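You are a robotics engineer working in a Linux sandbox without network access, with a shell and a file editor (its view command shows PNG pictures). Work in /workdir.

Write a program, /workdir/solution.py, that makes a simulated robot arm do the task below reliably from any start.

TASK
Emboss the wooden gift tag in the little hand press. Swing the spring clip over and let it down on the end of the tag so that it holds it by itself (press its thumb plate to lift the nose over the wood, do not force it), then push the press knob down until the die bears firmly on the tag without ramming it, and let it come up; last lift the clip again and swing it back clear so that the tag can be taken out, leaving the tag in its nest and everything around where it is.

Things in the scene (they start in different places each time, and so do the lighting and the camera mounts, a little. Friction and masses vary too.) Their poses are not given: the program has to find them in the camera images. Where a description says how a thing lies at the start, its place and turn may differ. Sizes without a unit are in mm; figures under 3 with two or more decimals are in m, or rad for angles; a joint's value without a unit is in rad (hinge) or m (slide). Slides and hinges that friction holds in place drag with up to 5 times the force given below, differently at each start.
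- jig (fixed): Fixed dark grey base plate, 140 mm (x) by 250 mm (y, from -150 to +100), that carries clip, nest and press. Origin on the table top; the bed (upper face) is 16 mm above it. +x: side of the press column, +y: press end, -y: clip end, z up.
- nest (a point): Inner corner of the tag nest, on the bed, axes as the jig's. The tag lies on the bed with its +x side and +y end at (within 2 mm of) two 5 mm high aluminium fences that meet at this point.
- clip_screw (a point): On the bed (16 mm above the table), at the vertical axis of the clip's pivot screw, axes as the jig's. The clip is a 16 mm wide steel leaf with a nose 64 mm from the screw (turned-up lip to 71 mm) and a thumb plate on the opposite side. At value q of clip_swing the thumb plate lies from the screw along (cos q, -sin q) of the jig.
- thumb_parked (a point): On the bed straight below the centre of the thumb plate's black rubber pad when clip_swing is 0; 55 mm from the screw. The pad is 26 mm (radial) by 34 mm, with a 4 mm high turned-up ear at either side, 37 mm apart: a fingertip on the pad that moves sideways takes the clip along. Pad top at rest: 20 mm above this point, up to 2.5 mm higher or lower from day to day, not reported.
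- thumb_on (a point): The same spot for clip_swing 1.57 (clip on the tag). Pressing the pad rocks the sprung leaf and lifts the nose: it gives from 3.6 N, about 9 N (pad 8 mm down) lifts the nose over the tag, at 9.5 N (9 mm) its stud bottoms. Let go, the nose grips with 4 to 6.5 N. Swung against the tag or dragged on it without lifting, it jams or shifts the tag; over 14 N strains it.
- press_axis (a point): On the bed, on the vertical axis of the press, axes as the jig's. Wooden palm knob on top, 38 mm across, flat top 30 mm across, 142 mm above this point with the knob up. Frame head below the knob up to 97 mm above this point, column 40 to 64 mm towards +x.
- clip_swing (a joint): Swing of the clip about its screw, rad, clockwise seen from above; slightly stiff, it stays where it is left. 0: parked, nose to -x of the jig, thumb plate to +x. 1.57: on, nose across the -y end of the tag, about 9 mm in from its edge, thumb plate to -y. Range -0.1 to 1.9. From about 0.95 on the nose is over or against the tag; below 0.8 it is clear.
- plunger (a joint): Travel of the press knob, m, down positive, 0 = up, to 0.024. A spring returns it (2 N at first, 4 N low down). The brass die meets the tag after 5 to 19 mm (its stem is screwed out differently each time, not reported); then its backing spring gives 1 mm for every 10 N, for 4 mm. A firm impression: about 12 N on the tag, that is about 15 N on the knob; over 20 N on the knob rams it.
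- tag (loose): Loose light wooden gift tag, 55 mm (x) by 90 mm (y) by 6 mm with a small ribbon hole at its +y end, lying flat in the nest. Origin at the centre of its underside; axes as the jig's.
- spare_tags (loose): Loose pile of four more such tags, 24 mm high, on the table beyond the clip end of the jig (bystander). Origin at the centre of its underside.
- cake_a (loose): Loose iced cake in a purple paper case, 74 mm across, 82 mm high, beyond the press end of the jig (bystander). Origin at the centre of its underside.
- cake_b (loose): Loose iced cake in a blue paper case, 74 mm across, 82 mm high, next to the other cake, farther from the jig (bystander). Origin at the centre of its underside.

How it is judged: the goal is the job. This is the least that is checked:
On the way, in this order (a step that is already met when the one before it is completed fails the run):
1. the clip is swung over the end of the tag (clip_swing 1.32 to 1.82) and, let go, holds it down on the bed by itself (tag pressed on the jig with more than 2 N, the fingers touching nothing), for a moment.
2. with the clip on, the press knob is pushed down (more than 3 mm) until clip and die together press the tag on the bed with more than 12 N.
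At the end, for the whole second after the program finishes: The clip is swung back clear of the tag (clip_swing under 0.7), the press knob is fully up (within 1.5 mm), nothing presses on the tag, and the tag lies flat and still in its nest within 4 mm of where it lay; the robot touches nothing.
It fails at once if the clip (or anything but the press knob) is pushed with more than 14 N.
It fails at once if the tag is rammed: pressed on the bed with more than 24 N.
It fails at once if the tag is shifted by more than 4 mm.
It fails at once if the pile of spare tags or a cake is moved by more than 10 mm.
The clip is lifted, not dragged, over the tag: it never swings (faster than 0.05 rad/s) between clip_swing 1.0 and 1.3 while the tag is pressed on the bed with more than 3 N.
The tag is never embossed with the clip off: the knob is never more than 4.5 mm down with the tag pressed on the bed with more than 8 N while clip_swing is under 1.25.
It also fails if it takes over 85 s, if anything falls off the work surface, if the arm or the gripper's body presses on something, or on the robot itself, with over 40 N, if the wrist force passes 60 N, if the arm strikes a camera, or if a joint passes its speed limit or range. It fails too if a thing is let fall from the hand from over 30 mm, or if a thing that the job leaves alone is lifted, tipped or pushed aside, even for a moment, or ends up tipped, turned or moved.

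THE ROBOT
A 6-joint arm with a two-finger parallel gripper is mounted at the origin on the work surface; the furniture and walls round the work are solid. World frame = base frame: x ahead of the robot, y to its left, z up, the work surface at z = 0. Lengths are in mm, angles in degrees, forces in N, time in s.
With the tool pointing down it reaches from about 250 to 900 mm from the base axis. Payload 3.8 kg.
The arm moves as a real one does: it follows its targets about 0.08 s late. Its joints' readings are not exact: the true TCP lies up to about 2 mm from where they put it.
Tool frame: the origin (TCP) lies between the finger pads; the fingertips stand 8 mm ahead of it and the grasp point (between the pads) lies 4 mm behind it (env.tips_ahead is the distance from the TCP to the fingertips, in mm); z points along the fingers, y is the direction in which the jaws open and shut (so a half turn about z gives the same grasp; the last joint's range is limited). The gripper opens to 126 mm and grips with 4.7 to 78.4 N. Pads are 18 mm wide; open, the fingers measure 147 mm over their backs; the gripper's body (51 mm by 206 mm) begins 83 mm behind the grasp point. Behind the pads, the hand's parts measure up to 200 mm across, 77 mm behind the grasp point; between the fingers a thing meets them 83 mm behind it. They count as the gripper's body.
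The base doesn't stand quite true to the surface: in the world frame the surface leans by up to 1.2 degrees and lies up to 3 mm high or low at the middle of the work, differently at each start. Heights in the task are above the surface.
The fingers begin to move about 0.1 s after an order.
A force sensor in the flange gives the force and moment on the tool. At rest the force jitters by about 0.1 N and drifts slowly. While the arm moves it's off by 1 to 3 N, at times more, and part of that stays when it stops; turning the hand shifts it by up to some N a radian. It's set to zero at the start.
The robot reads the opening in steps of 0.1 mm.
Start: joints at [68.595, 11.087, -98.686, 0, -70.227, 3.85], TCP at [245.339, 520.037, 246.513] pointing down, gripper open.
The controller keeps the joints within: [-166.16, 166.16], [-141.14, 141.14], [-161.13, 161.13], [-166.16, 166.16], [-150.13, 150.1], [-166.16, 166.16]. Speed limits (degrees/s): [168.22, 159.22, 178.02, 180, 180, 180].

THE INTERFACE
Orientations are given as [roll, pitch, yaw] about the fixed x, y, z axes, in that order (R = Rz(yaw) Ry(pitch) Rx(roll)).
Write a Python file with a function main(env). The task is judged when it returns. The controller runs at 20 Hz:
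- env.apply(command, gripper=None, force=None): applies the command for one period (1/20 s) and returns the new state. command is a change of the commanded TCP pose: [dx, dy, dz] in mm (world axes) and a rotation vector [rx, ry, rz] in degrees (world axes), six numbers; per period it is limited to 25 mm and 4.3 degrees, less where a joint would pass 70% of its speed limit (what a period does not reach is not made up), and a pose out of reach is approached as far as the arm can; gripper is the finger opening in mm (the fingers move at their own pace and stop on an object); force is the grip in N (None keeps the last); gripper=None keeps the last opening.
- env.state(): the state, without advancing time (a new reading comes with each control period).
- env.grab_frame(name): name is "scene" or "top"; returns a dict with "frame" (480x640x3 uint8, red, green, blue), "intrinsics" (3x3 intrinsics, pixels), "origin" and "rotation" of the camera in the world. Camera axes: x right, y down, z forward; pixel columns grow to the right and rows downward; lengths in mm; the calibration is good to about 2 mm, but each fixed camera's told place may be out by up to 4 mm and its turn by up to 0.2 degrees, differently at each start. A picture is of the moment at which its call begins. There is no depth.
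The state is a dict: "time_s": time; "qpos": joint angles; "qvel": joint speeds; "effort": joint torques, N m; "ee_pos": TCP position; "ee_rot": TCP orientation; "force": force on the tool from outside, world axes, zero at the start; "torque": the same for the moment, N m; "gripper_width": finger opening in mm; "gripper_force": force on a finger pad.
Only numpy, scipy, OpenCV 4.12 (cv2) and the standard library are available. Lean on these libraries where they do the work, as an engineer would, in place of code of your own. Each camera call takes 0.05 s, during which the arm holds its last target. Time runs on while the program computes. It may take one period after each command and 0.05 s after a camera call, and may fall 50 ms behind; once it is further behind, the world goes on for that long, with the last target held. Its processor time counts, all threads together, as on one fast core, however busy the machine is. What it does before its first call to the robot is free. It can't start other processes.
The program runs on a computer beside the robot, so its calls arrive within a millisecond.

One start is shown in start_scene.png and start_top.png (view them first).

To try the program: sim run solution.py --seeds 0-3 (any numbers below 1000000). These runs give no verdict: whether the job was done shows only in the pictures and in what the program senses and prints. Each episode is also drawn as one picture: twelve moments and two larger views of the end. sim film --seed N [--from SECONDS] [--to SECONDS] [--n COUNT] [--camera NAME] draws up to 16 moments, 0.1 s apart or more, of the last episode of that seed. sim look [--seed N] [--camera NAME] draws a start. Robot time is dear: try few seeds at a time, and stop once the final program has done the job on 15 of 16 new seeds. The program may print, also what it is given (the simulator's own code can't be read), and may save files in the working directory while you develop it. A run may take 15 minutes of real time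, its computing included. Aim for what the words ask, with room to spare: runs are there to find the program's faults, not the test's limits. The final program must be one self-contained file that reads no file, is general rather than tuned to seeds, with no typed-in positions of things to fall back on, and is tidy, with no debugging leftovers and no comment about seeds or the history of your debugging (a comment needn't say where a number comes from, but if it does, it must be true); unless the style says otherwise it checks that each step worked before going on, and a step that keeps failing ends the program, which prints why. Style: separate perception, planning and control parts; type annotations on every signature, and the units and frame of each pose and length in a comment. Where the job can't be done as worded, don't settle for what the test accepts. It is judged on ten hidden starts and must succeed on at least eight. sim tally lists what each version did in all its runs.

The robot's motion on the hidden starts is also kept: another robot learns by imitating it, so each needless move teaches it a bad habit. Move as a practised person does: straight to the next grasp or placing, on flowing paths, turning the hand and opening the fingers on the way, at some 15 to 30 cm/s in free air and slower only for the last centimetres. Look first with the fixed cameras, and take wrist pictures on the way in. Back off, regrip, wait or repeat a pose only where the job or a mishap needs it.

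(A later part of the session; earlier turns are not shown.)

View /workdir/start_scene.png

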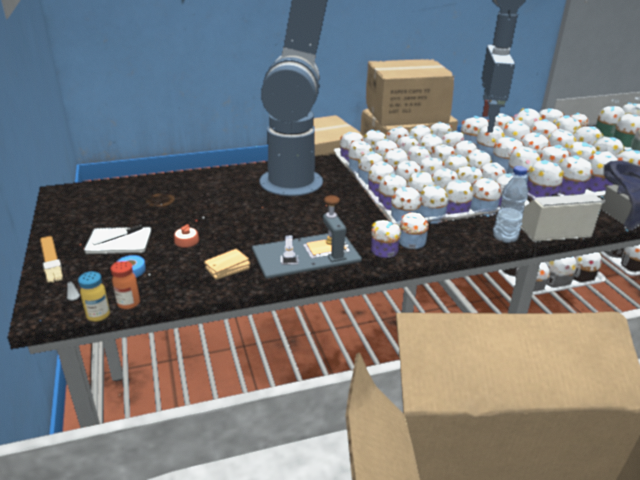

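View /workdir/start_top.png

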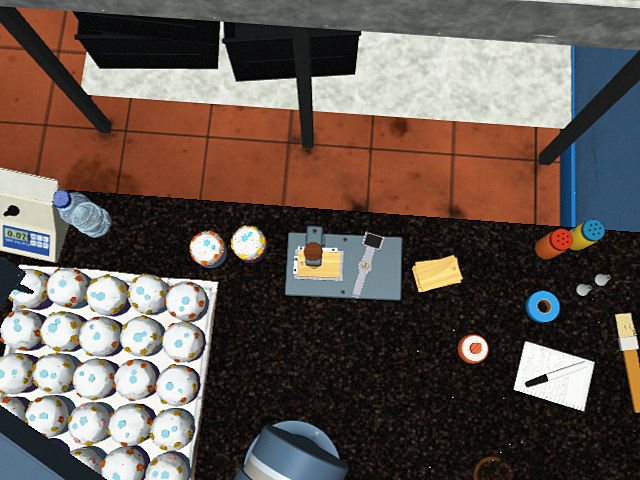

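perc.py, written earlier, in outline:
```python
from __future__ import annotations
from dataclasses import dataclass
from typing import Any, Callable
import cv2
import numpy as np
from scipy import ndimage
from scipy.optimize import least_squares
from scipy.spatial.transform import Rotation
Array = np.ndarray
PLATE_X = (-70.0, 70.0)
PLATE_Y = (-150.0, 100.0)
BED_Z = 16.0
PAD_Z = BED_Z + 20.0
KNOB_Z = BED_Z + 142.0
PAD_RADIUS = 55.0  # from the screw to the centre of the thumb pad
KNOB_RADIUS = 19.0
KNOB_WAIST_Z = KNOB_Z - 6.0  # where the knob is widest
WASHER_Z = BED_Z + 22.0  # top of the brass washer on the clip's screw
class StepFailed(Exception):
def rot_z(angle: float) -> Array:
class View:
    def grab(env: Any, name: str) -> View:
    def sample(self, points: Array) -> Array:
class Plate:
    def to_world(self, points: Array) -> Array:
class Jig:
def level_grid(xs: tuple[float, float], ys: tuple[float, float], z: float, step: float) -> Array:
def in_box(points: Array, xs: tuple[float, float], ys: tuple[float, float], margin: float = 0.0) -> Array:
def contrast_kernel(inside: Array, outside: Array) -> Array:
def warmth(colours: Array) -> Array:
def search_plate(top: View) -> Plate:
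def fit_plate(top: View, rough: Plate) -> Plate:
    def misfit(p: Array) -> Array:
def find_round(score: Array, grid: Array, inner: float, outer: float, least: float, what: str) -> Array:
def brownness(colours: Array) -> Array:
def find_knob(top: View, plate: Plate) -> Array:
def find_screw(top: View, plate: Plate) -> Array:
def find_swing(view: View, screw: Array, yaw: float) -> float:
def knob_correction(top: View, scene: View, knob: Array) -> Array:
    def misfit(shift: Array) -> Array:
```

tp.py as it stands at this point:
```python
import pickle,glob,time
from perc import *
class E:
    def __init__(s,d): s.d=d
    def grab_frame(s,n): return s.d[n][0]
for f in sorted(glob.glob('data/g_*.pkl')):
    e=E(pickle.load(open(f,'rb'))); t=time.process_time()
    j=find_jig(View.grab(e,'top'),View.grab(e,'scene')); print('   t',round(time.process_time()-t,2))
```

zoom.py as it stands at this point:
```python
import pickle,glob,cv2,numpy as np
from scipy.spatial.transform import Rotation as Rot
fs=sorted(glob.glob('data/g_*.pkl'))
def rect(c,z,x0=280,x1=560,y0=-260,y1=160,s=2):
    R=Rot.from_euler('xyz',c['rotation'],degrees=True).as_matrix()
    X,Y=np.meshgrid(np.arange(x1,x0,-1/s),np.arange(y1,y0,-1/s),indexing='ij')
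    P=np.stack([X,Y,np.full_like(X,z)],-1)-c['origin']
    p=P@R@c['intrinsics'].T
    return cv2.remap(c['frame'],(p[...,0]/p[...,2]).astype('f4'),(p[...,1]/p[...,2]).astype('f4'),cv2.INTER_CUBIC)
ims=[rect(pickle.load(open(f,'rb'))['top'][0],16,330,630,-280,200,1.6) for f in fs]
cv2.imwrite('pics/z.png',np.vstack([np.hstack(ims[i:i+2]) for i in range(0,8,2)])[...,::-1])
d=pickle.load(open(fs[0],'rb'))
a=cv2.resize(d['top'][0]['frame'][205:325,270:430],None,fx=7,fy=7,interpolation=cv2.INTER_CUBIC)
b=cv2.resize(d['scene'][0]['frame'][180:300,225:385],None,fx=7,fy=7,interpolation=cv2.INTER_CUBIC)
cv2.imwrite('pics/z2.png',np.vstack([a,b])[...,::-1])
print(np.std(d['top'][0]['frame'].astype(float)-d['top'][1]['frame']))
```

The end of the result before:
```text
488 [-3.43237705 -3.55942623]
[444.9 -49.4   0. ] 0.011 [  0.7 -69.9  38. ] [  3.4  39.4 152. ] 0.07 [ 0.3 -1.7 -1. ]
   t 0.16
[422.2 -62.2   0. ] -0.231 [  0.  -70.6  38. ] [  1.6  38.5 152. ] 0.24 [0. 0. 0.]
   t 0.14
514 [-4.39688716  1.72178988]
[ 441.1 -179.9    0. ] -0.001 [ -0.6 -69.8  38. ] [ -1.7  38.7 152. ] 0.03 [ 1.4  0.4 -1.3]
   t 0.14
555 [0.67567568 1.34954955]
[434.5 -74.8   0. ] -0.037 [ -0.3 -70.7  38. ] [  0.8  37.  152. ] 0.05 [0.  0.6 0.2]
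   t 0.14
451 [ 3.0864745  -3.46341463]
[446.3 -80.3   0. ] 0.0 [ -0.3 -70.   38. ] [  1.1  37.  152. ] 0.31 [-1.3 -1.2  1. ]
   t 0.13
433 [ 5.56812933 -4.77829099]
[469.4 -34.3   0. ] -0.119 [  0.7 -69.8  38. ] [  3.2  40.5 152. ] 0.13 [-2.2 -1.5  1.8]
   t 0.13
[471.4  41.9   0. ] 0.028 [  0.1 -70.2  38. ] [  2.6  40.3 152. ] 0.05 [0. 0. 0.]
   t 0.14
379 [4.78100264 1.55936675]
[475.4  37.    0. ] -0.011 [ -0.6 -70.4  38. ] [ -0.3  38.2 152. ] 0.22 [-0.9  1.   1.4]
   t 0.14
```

```bash
cd /workdir; cat > tp2.py <<'E'
import pickle,glob,time
from perc import *
class E:
    def __init__(s,d): s.d=d
    def grab_frame(s,n): return s.d[n][0]
A=[];B=[]
for f in sorted(glob.glob('data/g_*.pkl')):
    e=E(pickle.load(open(f,'rb'))); top,scene=View.grab(e,'top'),View.grab(e,'scene')
    knob=find_knob(top,fit_plate(top,search_plate(top)))
    sight = (knob - scene.origin) / np.linalg.norm(knob - scene.origin)
    across = np.cross(sight, [0, 0, 1]); across /= np.linalg.norm(across)
    grid = knob + level_grid((-40.0, 40.0), (-45.0, 45.0), 0.0, .5) @ np.array([np.cross(across, sight), across, sight])
    c=scene.sample(grid); A.append(c[::-1]); B.append(np.repeat(warmth(c)[::-1,:,None]*4,3,2)); print(c[80,90],top.sample(knob[None,None]))
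cv2.imwrite('pics/z.png',np.vstack([np.hstack(A),np.hstack(B)]).clip(0,255).astype('u1')[...,::-1])
E
python3 tp2.py
cat part_head.py part_perc.py > exp1.py; cat >> exp1.py <<'E'
import pickle,time
def main(env):
    j=find_jig(View.grab(env,'top'),View.grab(env,'scene'))
    s=env.state(); L=[]; fr={}
    cmd=np.array([*s['ee_pos'],np.radians(s['ee_rot'][2])]); R0=Rotation.from_euler('xyz',s['ee_rot'],degrees=True)
    def go(p,tag):
        nonlocal cmd,s,R0
        R=Rotation.from_euler('xyz',[np.pi,0,p[3]])
        s=env.apply([*(p[:3]-cmd[:3]),*(R*R0.inv()).as_rotvec(degrees=True)],gripper=0); cmd=p.copy(); R0=R
        L.append((tag,s['time_s'],*cmd,*s['ee_pos'],*s['force'],*s['torque']))
    def line(p,T,tag):
        a=cmd.copy()
        for t in np.linspace(0,1,int(T*20)+1)[1:]: go(a+(p-a)*(t**3*(10-15*t+6*t*t)),tag)
    def arc(q,z,r=60): return np.array([*(j.screw[:2]+r*np.array([np.cos(j.yaw-q),np.sin(j.yaw-q)])),z,j.yaw-q+np.pi/2])
    def wait(n,tag):
        for i in range(n): go(cmd,tag)
    line(arc(j.swing,230),3.5,0); line(arc(j.swing,62),1.5,1); wait(10,2)
    fr['a']=[env.grab_frame(n) for n in ('top','scene')]
    for t in np.linspace(0,1,50): go(arc(j.swing+(1.57-j.swing)*t*t*(3-2*t),62),3)
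    wait(10,4)
    fr['b']=[env.grab_frame(n) for n in ('top','scene')]
    for t in np.linspace(1,0,50): go(arc(j.swing+(1.57-j.swing)*t*t*(3-2*t),62),5)
    wait(10,6); f0=s['force'].copy()
    while s['force'][2]-f0[2]<10.5 and cmd[2]>20:
        go(cmd-[0,0,.4 if s['force'][2]-f0[2]<6.5 else .15,0],7)
    wait(10,8)
    fr['c']=[env.grab_frame(n) for n in ('top','scene')]
    for i in range(40): go(cmd+[0,0,.4,0],9)
    wait(5,10)
    line(arc(j.swing,190),1,11); line(np.array([*j.knob[:2],180,cmd[3]]),1,11); wait(10,12); f0=s['force'].copy()
    fr['d']=[env.grab_frame(n) for n in ('top','scene')]
    while s['force'][2]-f0[2]<6.5 and cmd[2]>130: go(cmd-[0,0,.4,0],13)
    wait(5,14)
    line(cmd+[0,0,40,0],1,15)
    pickle.dump((np.array(L),fr,j.screw,j.knob),open('data/e1.pkl','wb'))
E
sim run exp1.py --seeds 0
cat > pl.py <<'E'
import pickle,numpy as np,cv2
np.set_printoptions(suppress=True,precision=2,linewidth=200)
L,fr,sc,kn=pickle.load(open('data/e1.pkl','rb'))
for i,r in enumerate(L):
    if r[0] in(7,8,13,14) and i%2==0 or i%4==0: print(int(r[0]),r[1:2],r[2:5],r[6:9]-r[2:5],r[9:12],r[12:15]*10)
cv2.imwrite('pics/z2.png',np.vstack([np.hstack([cv2.resize(v[0]['frame'][170:370,230:500],None,fx=2.5,fy=2.5),cv2.resize(v[1]['frame'][110:310,170:440],None,fx=2.5,fy=2.5)]) for v in fr.values()])[...,::-1])
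E
python3 pl.py
```

View /workdir/pics/z.png

View /workdir/pics/z2.png

```text
[118.359375  80.96094   57.28125 ] [[[97.012695 52.145508 24.398438]]]
[99.22461 84.94336 70.06641] [[[107.5       59.71875   28.917969]]]
[146.74805 100.78027  72.93457] [[[140.40234   77.12891   43.726562]]]
[138.3125   92.96875  66.625  ] [[[110.2334   57.25     30.21875]]]
[113.802734  78.95703   57.414062] [[[94.868164 52.90625  29.21875 ]]]
[132.875  91.5    69.625] [[[105.59375  56.8125   31.90625]]]
[138.1289  100.5957   77.99805] [[[114.0625  68.75    42.8125]]]
[136.61914  94.96289  72.97461] [[[117.84375  58.53125  28.46875]]]
seed 0: ran (27.47 s, 0.07 s of it while the program computed)
  peaks (forces smoothed over 0.04 s; joint_speed as a share of its limit): {'wrist_N': 12.49, 'joint_speed': 0.33}
  printed:
    [422.2 -62.2   0. ] -0.231 [  0.  -70.6  38. ] [  1.6  38.5 152. ] 0.24 [0. 0. 0.]
seed 0 drawn, picture: /workdir/pics/film_9_0.png
1 run
0 [0.22] [245.33 520.06 246.17] [-0.    0.01 -0.01] [-0.12 -0.08 -0.15] [-0.08  0.    0.02]
0 [0.42] [246.02 517.87 246.12] [-0.69  2.21  0.04] [-0.3  -0.21 -0.2 ] [-0.11 -0.    0.02]
0 [0.62] [249.05 508.3  245.89] [-2.51  7.43  1.42] [-0.54  0.95 -0.2 ] [0.59 0.15 0.02]
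0 [0.82] [255.51 487.84 245.4 ] [-3.54  9.71  0.63] [-1.32  0.73  0.35] [0.5  0.2  0.02]
0 [1.02] [265.92 454.89 244.62] [-4.6  14.    0.77] [ 0.31  0.95 -0.37] [ 0.54  0.19 -0.03]
0 [1.22] [280.26 409.48 243.54] [-6.21 18.59  0.87] [ 0.7   1.23 -0.93] [ 0.41  0.01 -0.06]
0 [1.42] [298.11 352.99 242.19] [-7.86 22.83  0.99] [-0.88  0.95 -1.15] [0.45 0.19 0.02]
0 [1.62] [318.68 287.85 240.64] [-8.97 26.32  1.15] [-0.56  1.4   0.67] [ 0.34  0.17 -0.06]
0 [1.82] [340.99 217.22 238.95] [-8.74 29.21  1.33] [-0.4   1.02 -0.99] [ 0.26  0.08 -0.01]
0 [2.02] [363.9  144.71 237.22] [-7.81 30.08  1.56] [-0.1   0.43  0.14] [ 0.16  0.19 -0.04]
0 [2.22] [386.21  74.08 235.54] [-7.81 28.16  2.04] [-0.77 -0.4   0.39] [ 0.14 -0.35  0.04]
0 [2.42] [406.78   8.94 233.98] [-13.08  23.87   0.94] [-0.13  0.44 -0.43] [-0.08  0.43 -0.03]
0 [2.62] [424.63 -47.55 232.64] [-11.45  20.48   1.27] [ 0.03  0.14 -0.32] [-0.05 -0.08 -0.12]
0 [2.82] [438.97 -92.96 231.55] [-10.09  16.03   1.26] [ 0.46  0.4  -0.07] [-0.12 -0.07 -0.05]
0 [3.02] [ 449.38 -125.91  230.77] [-8.48 11.11  1.28] [-0.37 -1.47  0.72] [-0.2  -0.12 -0.08]
0 [3.22] [ 455.85 -146.37  230.28] [-4.97  6.2   1.32] [-0.01 -0.53  0.52] [-0.16 -0.03 -0.04]
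0 [3.42] [ 458.87 -155.94  230.05] [-1.64  2.34  0.45] [-0.36  0.12 -0.14] [-0.12 -0.01 -0.03]
0 [3.62] [ 459.56 -158.13  230.  ] [-0.51  0.27  0.23] [-0.25  0.32 -0.62] [-0.02 -0.02 -0.03]
1 [3.82] [ 459.57 -158.15  228.56] [-0.03 -0.02  1.79] [ 0.2   0.49 -0.37] [ 0.13  0.09 -0.02]
1 [4.02] [ 459.57 -158.15  215.43] [ 4.13 -1.1  11.05] [-0.17  1.01  1.21] [ 0.17 -0.13 -0.07]
1 [4.22] [ 459.57 -158.15  186.05] [ 1.87 -0.51 14.74] [ 0.64 -0.6   1.2 ] [ 0.15 -0.03 -0.05]
1 [4.42] [ 459.57 -158.15  146.  ] [ 1.01 -0.29 17.11] [-0.62  0.7   0.57] [ 0.16 -0.06 -0.07]
1 [4.62] [ 459.57 -158.15  105.95] [ 0.48 -0.16 15.35] [-0.07 -0.37 -0.09] [ 0.05  0.1  -0.02]
1 [4.82] [ 459.57 -158.15   76.57] [-0.21  0.02  9.4 ] [ 0.39 -0.15 -0.71] [ 0.   -0.12 -0.08]
1 [5.02] [ 459.57 -158.15   63.44] [-0.42  0.07  2.76] [ 0.24 -0.17 -0.41] [ 0.15 -0.02 -0.01]
2 [5.22] [ 459.57 -158.15   62.  ] [ 0.23 -0.1   0.4 ] [ 0.07 -0.34  0.74] [-0.   -0.03  0.02]
2 [5.42] [ 459.57 -158.15   62.  ] [ 0.31 -0.12  0.4 ] [-0.1   0.02  0.32] [0.02 0.13 0.01]
2 [5.62] [ 459.57 -158.15   62.  ] [ 0.15 -0.56  0.4 ] [-0.23  0.09  0.49] [-0.02  0.09 -0.01]
3 [5.92] [ 459.39 -158.5    62.  ] [ 0.27 -0.31  0.39] [ 0.55 -0.11  0.41] [-0.09 -0.22  0.  ]
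3 [6.12] [ 457.99 -161.05   62.  ] [ 0.14  1.09 -0.19] [ 0.45  0.53 -0.22] [ 0.08 -0.2  -0.06]
3 [6.32] [ 455.12 -165.52   62.  ] [ 0.43  1.84 -0.82] [ 0.76 -0.15  0.54] [ 0.17 -0.51 -0.03]
3 [6.52] [ 450.62 -171.15   62.  ] [ 0.48  2.4  -2.42] [ 1.55 -0.83 -0.52] [-0.12 -0.97 -0.21]
3 [6.72] [ 444.44 -177.08   62.  ] [ 0.84  2.54 -2.96] [ 3.64 -1.29  0.36] [-0.28 -1.22 -0.23]
3 [6.92] [ 436.76 -182.51   62.  ] [ 1.48  2.25 -2.84] [ 3.56 -1.61  0.41] [-0.6  -1.58 -0.35]
3 [7.12] [ 428.01 -186.79   62.  ] [ 1.81  1.75 -2.81] [ 5.35 -2.19  0.4 ] [-0.89 -2.01 -0.5 ]
3 [7.32] [ 418.88 -189.56   62.  ] [ 1.86  1.15 -2.76] [ 6.7  -3.87 -0.08] [-1.51 -2.28 -0.68]
3 [7.52] [ 410.15 -190.8    62.  ] [ 1.57  0.59 -2.7 ] [ 7.25 -5.27 -0.21] [-1.83 -2.5  -0.79]
3 [7.72] [ 402.55 -190.83   62.  ] [ 1.    0.19 -2.63] [ 7.54 -6.16 -0.44] [-2.3  -2.59 -0.89]
3 [7.92] [ 396.75 -190.2    62.  ] [ 0.22  0.03 -2.56] [ 7.46 -6.24  0.17] [-2.6  -2.6  -0.97]
3 [8.12] [ 393.25 -189.55   62.  ] [-0.76  0.12 -2.49] [ 7.29 -8.07 -0.08] [-2.83 -2.6  -1.02]
4 [8.32] [ 392.41 -189.36   62.  ] [-0.83  0.11 -0.97] [ 7.28 -8.48  0.15] [-2.95 -2.46 -1.06]
4 [8.52] [ 392.41 -189.36   62.  ] [-0.31 -0.09 -0.04] [ 7.21 -8.57 -0.28] [-3.01 -2.63 -1.01]
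4 [8.72] [ 392.41 -189.36   62.  ] [-0.21 -0.13  0.17] [ 7.37 -8.65 -0.11] [-2.96 -2.54 -1.04]
5 [9.02] [ 392.79 -189.44   62.  ] [-0.52 -0.07  0.28] [ 7.37 -8.45 -0.13] [-2.92 -2.37 -0.95]
5 [9.22] [ 395.64 -190.02   62.  ] [-3.38  0.52  0.28] [ 7.08 -8.78 -0.35] [-2.84 -2.45 -0.97]
5 [9.42] [ 400.91 -190.71   62.  ] [-3.93 -0.57  1.78] [ 6.86 -7.84  0.15] [-2.68 -2.24 -0.84]
5 [9.62] [ 408.11 -190.9    62.  ] [-4.5  -2.63  1.79] [ 7.67 -6.78  0.21] [-2.33 -2.24 -0.78]
5 [9.82] [ 416.63 -190.     62.  ] [-4.1  -3.76  1.82] [ 6.7  -5.31 -0.34] [-1.87 -2.14 -0.72]
5 [10.02] [ 425.74 -187.63   62.  ] [-3.87 -4.6   1.89] [ 5.   -3.61 -0.82] [-1.48 -1.72 -0.52]
5 [10.22] [ 434.65 -183.71   62.  ] [-3.66 -5.28  1.91] [ 4.18 -3.08 -0.22] [-1.23 -1.62 -0.44]
5 [10.42] [ 442.65 -178.51   62.  ] [-3.16 -5.81  1.93] [ 3.81 -1.99  0.56] [-0.79 -1.27 -0.33]
5 [10.62] [ 449.23 -172.63   62.  ] [-2.48 -6.03  1.96] [ 3.12 -1.99 -0.01] [-0.49 -0.89 -0.15]
5 [10.82] [ 454.15 -166.85   62.  ] [-1.75 -5.89  1.97] [ 1.54 -1.74 -0.04] [-0.26 -0.5  -0.08]
5 [11.02] [ 457.42 -162.01   62.  ] [-1.06 -5.39  1.97] [ 1.26 -0.85 -0.04] [-0.17 -0.29  0.01]
5 [11.22] [ 459.17 -158.92   62.  ] [-0.71 -4.38  1.95] [-0.51  0.1  -1.18] [-0.17  0.06  0.05]
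6 [11.42] [ 459.57 -158.15   62.  ] [ 0.11 -1.25  1.01] [ 0.08 -0.71 -0.47] [ 0.07 -0.06 -0.05]
6 [11.62] [ 459.57 -158.15   62.  ] [ 0.06 -0.17  0.35] [-0.11 -0.08 -0.14] [-0.   -0.01  0.03]
6 [11.82] [ 459.57 -158.15   62.  ] [0.08 0.07 0.31] [ 0.38 -0.28 -0.27] [-0.01 -0.05  0.03]
7 [11.92] [ 459.57 -158.15   61.6 ] [0.08 0.11 0.7 ] [ 0.48 -0.24  0.  ] [-0.03 -0.08 -0.03]
7 [12.02] [ 459.57 -158.15   60.8 ] [-0.08  0.18  1.14] [ 0.33 -0.48 -0.44] [-0.14 -0.13 -0.1 ]
7 [12.12] [ 459.57 -158.15   60.  ] [-0.47  0.28  1.16] [ 0.57 -0.09  0.08] [-0.02 -0.14 -0.04]
7 [12.22] [ 459.57 -158.15   59.2 ] [-0.87  0.37  1.19] [0.04 0.08 0.05] [-0.   -0.07  0.02]
7 [12.32] [ 459.57 -158.15   58.4 ] [-0.96  0.41  1.31] [-0.13  0.49 -0.13] [0.23 0.25 0.01]
7 [12.42] [ 459.57 -158.15   57.6 ] [0.07 0.13 1.46] [-0.5   0.31 -0.08] [ 0.01  0.03 -0.01]
7 [12.52] [ 459.57 -158.15   56.8 ] [ 0.68 -0.03  1.61] [ 0.41  0.39 -0.11] [ 0.1  -0.07 -0.03]
7 [12.62] [ 459.57 -158.15   56.  ] [ 1.16 -0.14  1.76] [0.23 0.29 0.42] [ 0.08 -0.04 -0.01]
7 [12.72] [ 459.57 -158.15   55.2 ] [ 1.52 -0.25  1.87] [ 0.01  0.32 -0.13] [ 0.15 -0.09  0.02]
7 [12.82] [ 459.57 -158.15   54.4 ] [ 1.85 -0.32  1.99] [ 0.22  0.31 -0.06] [ 0.16 -0.01 -0.02]
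7 [12.92] [ 459.57 -158.15   53.6 ] [ 1.88 -0.34  1.96] [ 0.14 -0.2   0.15] [ 0.01 -0.05  0.06]
7 [13.02] [ 459.57 -158.15   52.8 ] [ 0.93 -0.09  1.44] [ 0.76 -0.29  0.07] [-0.   -0.07  0.01]
7 [13.12] [ 459.57 -158.15   52.  ] [0.34 0.06 1.1 ] [0.24 0.29 0.36] [ 0.11 -0.04 -0.05]
7 [13.22] [ 459.57 -158.15   51.2 ] [0.2  0.1  1.01] [ 0.21 -0.01  0.43] [ 0.04 -0.02 -0.02]
7 [13.32] [ 459.57 -158.15   50.4 ] [0.19 0.1  0.99] [ 0.21 -0.49  0.27] [-0.01  0.07  0.08]
7 [13.42] [ 459.57 -158.15   49.6 ] [0.14 0.12 0.97] [-0.25  0.34  0.37] [ 0.1   0.17 -0.02]
7 [13.52] [ 459.57 -158.15   48.8 ] [0.09 0.12 0.94] [-0.31  0.67  0.57] [0.11 0.13 0.  ]
7 [13.62] [ 459.57 -158.15   48.  ] [0.07 0.13 0.93] [0.04 0.2  0.14] [-0.02 -0.03  0.02]
7 [13.72] [ 459.57 -158.15   47.2 ] [0.06 0.13 0.92] [0.03 0.09 0.06] [ 0.02 -0.08  0.03]
7 [13.82] [ 459.57 -158.15   46.4 ] [0.03 0.14 0.91] [ 0.38 -0.11  0.24] [ 0.01 -0.05 -0.02]
7 [13.92] [ 459.57 -158.15   45.6 ] [0.02 0.14 0.9 ] [-0.28  0.14  0.36] [ 0.11 -0.01 -0.03]
7 [14.02] [ 459.57 -158.15   44.8 ] [0.14 0.1  1.03] [-0.48  0.39  4.16] [ 0.44  1.   -0.06]
7 [14.12] [ 459.57 -158.15   44.  ] [0.23 0.08 1.19] [-0.98  0.23  4.57] [0.75 2.68 0.02]
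7 [14.22] [ 459.57 -158.15   43.2 ] [0.3  0.06 1.2 ] [-0.85  0.07  4.9 ] [0.29 2.01 0.06]
7 [14.32] [ 459.57 -158.15   42.4 ] [0.33 0.06 1.07] [-0.25 -0.05  5.73] [-0.5   0.38  0.05]
7 [14.42] [ 459.57 -158.15   41.6 ] [0.38 0.03 1.1 ] [ 0.13 -0.09  6.25] [-0.51  0.52  0.  ]
7 [14.52] [ 459.57 -158.15   40.8 ] [0.42 0.02 1.16] [-0.24 -0.19  6.64] [-0.49  0.79 -0.  ]
7 [14.62] [ 459.57 -158.15   40.5 ] [0.43 0.02 0.76] [ 0.04 -0.55  6.83] [-0.54  0.41  0.03]
7 [14.72] [ 459.57 -158.15   40.2 ] [0.45 0.02 0.75] [-0.08 -0.42  7.  ] [-0.33  0.85 -0.01]
7 [14.82] [ 459.57 -158.15   39.9 ] [0.46 0.01 0.81] [-0.28 -0.25  7.03] [-0.23  1.05  0.01]
7 [14.92] [ 459.57 -158.15   39.6 ] [0.46 0.01 0.82] [ 0.03 -0.49  7.14] [-0.19  1.06  0.09]
7 [15.02] [ 459.57 -158.15   39.3 ] [0.47 0.01 0.84] [-0.51 -0.25  7.4 ] [-0.09  1.16  0.04]
7 [15.12] [ 459.57 -158.15   39.  ] [0.47 0.01 0.84] [-0.35 -0.16  7.73] [-0.02  1.33  0.02]
7 [15.22] [ 459.57 -158.15   38.7 ] [0.48 0.   0.86] [-0.38 -0.16  7.97] [0.11 1.4  0.02]
7 [15.32] [ 459.57 -158.15   38.4 ] [0.48 0.01 0.87] [-0.33 -0.32  8.3 ] [ 0.16  1.54 -0.01]
7 [15.42] [ 459.57 -158.15   38.1 ] [0.49 0.   0.89] [-0.98 -0.24  8.39] [0.34 1.64 0.06]
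7 [15.52] [ 459.57 -158.15   37.8 ] [0.49 0.   0.9 ] [-0.91 -0.35  8.56] [0.39 1.74 0.05]
7 [15.62] [ 459.57 -158.15   37.5 ] [0.48 0.01 0.9 ] [-0.14 -0.18  8.91] [ 0.49  1.68 -0.02]
7 [15.72] [ 459.57 -158.15   37.2 ] [0.49 0.01 0.92] [-0.04  0.33  8.95] [ 0.83  1.74 -0.09]
7 [15.82] [ 459.57 -158.15   36.9 ] [0.48 0.01 0.92] [-0.44  0.27  9.11] [ 0.93  1.94 -0.02]
7 [15.92] [ 459.57 -158.15   36.6 ] [0.47 0.   0.93] [-0.6   0.52  9.15] [ 1.18  2.1  -0.04]
7 [16.02] [ 459.57 -158.15   36.3 ] [0.47 0.01 0.95] [-0.7   0.77  9.45] [ 1.4   2.23 -0.08]
7 [16.12] [ 459.57 -158.15   36.  ] [0.46 0.01 0.96] [-0.63  0.89  9.65] [ 1.63  2.37 -0.08]
7 [16.22] [ 459.57 -158.15   35.7 ] [0.46 0.02 0.96] [-0.78  0.84 10.17] [ 1.71  2.33 -0.08]
8 [16.32] [ 459.57 -158.15   35.55] [ 0.48 -0.    0.88] [-1.29  1.06 12.17] [ 2.03  3.18 -0.02]
8 [16.42] [ 459.57 -158.15   35.55] [0.49 0.01 0.81] [-1.21  0.62 12.88] [2.12 3.43 0.05]
8 [16.52] [ 459.57 -158.15   35.55] [0.49 0.   0.82] [-1.44  1.05 13.08] [2.1  3.38 0.03]
8 [16.62] [ 459.57 -158.15   35.55] [0.5  0.   0.82] [-1.28  0.88 13.04] [2.16 3.46 0.03]
8 [16.72] [ 459.57 -158.15   35.55] [0.5  0.   0.82] [-1.32  1.18 13.09] [ 2.18  3.36 -0.06]
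9 [16.92] [ 459.57 -158.15   35.95] [0.48 0.   0.41] [-1.35  0.97 12.95] [ 2.11  3.39 -0.02]
9 [17.12] [ 459.57 -158.15   37.55] [ 0.49  0.   -1.17] [-1.22  0.94 12.86] [2.11 3.39 0.05]
9 [17.32] [ 459.57 -158.15   39.15] [ 0.5   0.01 -2.79] [-1.07  0.8  12.77] [2.15 3.35 0.02]
9 [17.52] [ 459.57 -158.15   40.75] [ 0.49  0.01 -4.38] [-1.14  0.98 12.82] [1.97 3.07 0.  ]
9 [17.72] [ 459.57 -158.15   42.35] [ 0.33  0.04 -5.04] [1.46 0.45 8.89] [-0.53 -4.01 -0.08]
9 [17.92] [ 459.57 -158.15   43.95] [ 0.31  0.04 -5.18] [ 3.44 -0.56  7.92] [-2.09 -6.92 -0.15]
9 [18.12] [ 459.57 -158.15   45.55] [ 0.25  0.06 -5.38] [ 5.18 -1.29  7.2 ] [-3.41 -9.89 -0.15]
9 [18.32] [ 459.57 -158.15   47.15] [ 0.16  0.09 -5.58] [ 6.19 -2.55  6.21] [ -4.71 -12.6   -0.09]
9 [18.52] [ 459.57 -158.15   48.75] [ 0.05  0.12 -5.79] [ 7.3  -2.79  5.85] [ -5.47 -15.26  -0.15]
9 [18.72] [ 459.57 -158.15   50.35] [-0.72  0.32 -6.1 ] [ 5.54 -1.48  4.87] [ -3.31 -12.    -0.16]
10 [18.92] [ 459.57 -158.15   51.55] [-1.75  0.6  -6.  ] [ 4.9  -1.09  3.83] [-2.34 -9.18 -0.12]
10 [19.12] [ 459.57 -158.15   51.55] [-3.7   1.1  -3.71] [ 0.13  0.33 -0.05] [ 0.16  0.02 -0.07]
11 [19.32] [ 459.57 -158.15   59.57] [-1.52  0.54 -6.97] [-0.12 -0.22 -1.37] [-0.08 -0.16  0.01]
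11 [19.52] [ 459.57 -158.15   95.5 ] [ -1.84   0.65 -18.42] [ 0.37 -0.15 -0.54] [ 0.06 -0.24 -0.1 ]
11 [19.72] [ 459.57 -158.15  146.05] [ -0.66   0.39 -19.79] [-0.86 -0.08 -0.32] [ 0.   -0.07  0.02]
11 [19.92] [ 459.57 -158.15  181.98] [ 1.05 -0.03 -8.9 ] [ 0.   -0.65  0.67] [ 0.01 -0.02 -0.02]
11 [20.12] [ 459.57 -158.15  190.  ] [ 1.18 -0.06  1.36] [0.13 0.2  0.4 ] [ 0.07 -0.09  0.01]
11 [20.32] [ 458.   -150.45  189.42] [ 2.54 -6.45  2.07] [ 0.46 -0.74 -0.16] [-0.63 -0.02 -0.06]
11 [20.52] [ 450.98 -115.93  186.83] [  3.57 -17.53   2.17] [-0.61 -1.34  0.28] [-0.73 -0.15  0.03]
11 [20.72] [441.1  -67.37 183.17] [  2.27 -19.5    2.32] [ 0.11 -0.8  -1.1 ] [-0.01 -0.23 -0.09]
11 [20.92] [434.07 -32.85 180.58] [  0.27 -10.03   1.98] [-0.69  0.22 -1.17] [0.69 0.04 0.01]
11 [21.12] [432.51 -25.14 180.  ] [-0.62  0.52  1.06] [ 0.14  0.8  -0.26] [0.59 0.07 0.08]
12 [21.32] [432.51 -25.14 180.  ] [0.1  0.87 0.89] [-0.18  0.41 -0.34] [ 0.1  -0.06  0.02]
12 [21.52] [432.51 -25.14 180.  ] [0.45 0.88 0.9 ] [-0.02  0.11  0.36] [ 0.15  0.03 -0.07]
13 [21.82] [432.51 -25.14 179.2 ] [-0.02  0.38  1.07] [0.61 0.55 0.11] [ 0.14 -0.1  -0.07]
13 [21.92] [432.51 -25.14 178.4 ] [0.17 0.01 1.58] [0.09 0.25 0.65] [ 0.08 -0.06 -0.06]
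13 [22.02] [432.51 -25.14 177.6 ] [ 0.27 -0.17  1.98] [0.19 0.32 0.09] [0.07 0.02 0.03]
13 [22.12] [432.51 -25.14 176.8 ] [ 0.4  -0.23  2.4 ] [0.24 0.11 0.23] [ 0.12  0.03 -0.04]
13 [22.22] [432.51 -25.14 176.  ] [ 0.57 -0.23  2.83] [0.18 0.25 0.45] [ 0.22 -0.01 -0.05]
13 [22.32] [432.51 -25.14 175.2 ] [ 0.5  -0.23  2.44] [0.28 0.65 0.52] [ 0.08 -0.04 -0.03]
13 [22.42] [432.51 -25.14 174.4 ] [ 0.24 -0.24  1.69] [0.12 0.42 0.19] [ 0.16 -0.06 -0.04]
13 [22.52] [432.51 -25.14 173.6 ] [ 0.09 -0.24  1.23] [0.19 0.85 0.43] [ 0.16 -0.13 -0.06]
13 [22.62] [432.51 -25.14 172.8 ] [ 0.06 -0.25  1.06] [-0.05  0.04  0.35] [ 0.11 -0.09 -0.03]
13 [22.72] [432.51 -25.14 172.  ] [ 0.06 -0.24  1.03] [ 0.34 -0.08  0.13] [ 0.03 -0.16 -0.  ]
13 [22.82] [432.51 -25.14 171.2 ] [ 0.04 -0.24  1.  ] [ 0.61  0.85 -0.07] [ 0.18 -0.1  -0.03]
13 [22.92] [432.51 -25.14 170.4 ] [ 0.06 -0.25  0.99] [0.2  0.39 0.57] [ 0.19 -0.06 -0.04]
13 [23.02] [432.51 -25.14 169.6 ] [ 0.04 -0.24  0.99] [0.01 0.12 0.75] [ 0.05 -0.05 -0.05]
13 [23.12] [432.51 -25.14 168.8 ] [ 0.05 -0.25  0.97] [ 0.2  -0.04  0.41] [-0.05  0.01 -0.  ]
13 [23.22] [432.51 -25.14 168.  ] [ 0.06 -0.25  1.06] [-0.67  0.58  2.21] [0.56 1.33 0.01]
13 [23.32] [432.51 -25.14 167.2 ] [ 0.06 -0.25  1.1 ] [-0.49  0.75  2.22] [1.03 1.49 0.03]
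13 [23.42] [432.51 -25.14 166.4 ] [ 0.06 -0.24  1.05] [-0.56  0.95  2.33] [1.46 1.28 0.01]
13 [23.52] [432.51 -25.14 165.6 ] [ 0.06 -0.23  1.02] [-0.62  1.46  2.48] [ 1.89  1.33 -0.02]
13 [23.62] [432.51 -25.14 164.8 ] [ 0.07 -0.25  1.01] [-0.51  0.87  2.23] [2.15 1.28 0.02]
13 [23.72] [432.51 -25.14 164.  ] [ 0.06 -0.23  1.  ] [-0.78  1.19  2.85] [2.61 1.33 0.06]
13 [23.82] [432.51 -25.14 163.2 ] [ 0.07 -0.23  1.  ] [-0.34  1.3   2.48] [3.14 1.3  0.04]
13 [23.92] [432.51 -25.14 162.4 ] [ 0.06 -0.23  0.98] [-0.42  1.49  2.49] [ 3.68  1.28 -0.01]
13 [24.02] [432.51 -25.14 161.6 ] [ 0.07 -0.23  0.99] [-0.66  2.17  2.28] [ 4.02  1.24 -0.02]
13 [24.12] [432.51 -25.14 160.8 ] [ 0.06 -0.23  0.98] [-0.22  2.37  2.85] [4.53 1.23 0.  ]
13 [24.22] [432.51 -25.14 160.  ] [ 0.06 -0.23  0.99] [0.05 2.43 3.34] [ 5.03  1.18 -0.01]
13 [24.32] [432.51 -25.14 159.2 ] [ 0.05 -0.23  0.98] [-0.41  2.38  3.21] [ 5.32  1.33 -0.01]
13 [24.42] [432.51 -25.14 158.4 ] [ 0.06 -0.23  0.97] [-0.39  2.46  3.6 ] [ 5.9   1.35 -0.06]
13 [24.52] [432.51 -25.14 157.6 ] [ 0.07 -0.22  0.99] [-0.81  2.82  3.59] [ 6.53  1.34 -0.05]
13 [24.62] [432.51 -25.14 156.8 ] [ 0.07 -0.22  0.99] [-0.41  3.77  3.55] [ 7.05  1.4  -0.02]
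13 [24.72] [432.51 -25.14 156.  ] [ 0.06 -0.21  0.99] [-1.18  3.49  3.43] [7.49 1.57 0.05]
13 [24.82] [432.51 -25.14 155.2 ] [ 0.07 -0.21  0.99] [-1.02  3.86  3.49] [ 8.04  1.47 -0.03]
13 [24.92] [432.51 -25.14 154.4 ] [ 0.09 -0.21  1.11] [-1.73  4.5   8.  ] [ 9.88  3.58 -0.06]
14 [25.02] [432.51 -25.14 154.4 ] [ 0.11 -0.21  0.78] [-2.46  4.93 11.24] [10.64  5.39 -0.07]
14 [25.12] [432.51 -25.14 154.4 ] [ 0.1  -0.21  0.76] [-2.64  4.36 11.34] [10.71  5.72 -0.06]
15 [25.22] [432.51 -25.14 154.45] [ 0.1  -0.21  0.71] [-2.44  4.6  11.36] [10.67  5.66 -0.05]
15 [25.42] [432.51 -25.14 158.54] [ 0.1  -0.2  -3.38] [-2.37  4.74 11.15] [10.7   5.63 -0.05]
15 [25.62] [432.51 -25.14 170.67] [ -2.43  -0.33 -12.4 ] [ 2.93 -0.11  1.68] [ 0.27 -5.56 -0.19]
15 [25.82] [432.51 -25.14 184.99] [-1.71 -0.3  -8.27] [-0.34 -0.11 -0.39] [ 0.04 -0.18  0.02]
15 [26.02] [432.51 -25.14 193.34] [ 0.24 -0.25 -2.01] [-0.08  0.25  0.29] [ 0.23 -0.09 -0.04]
```

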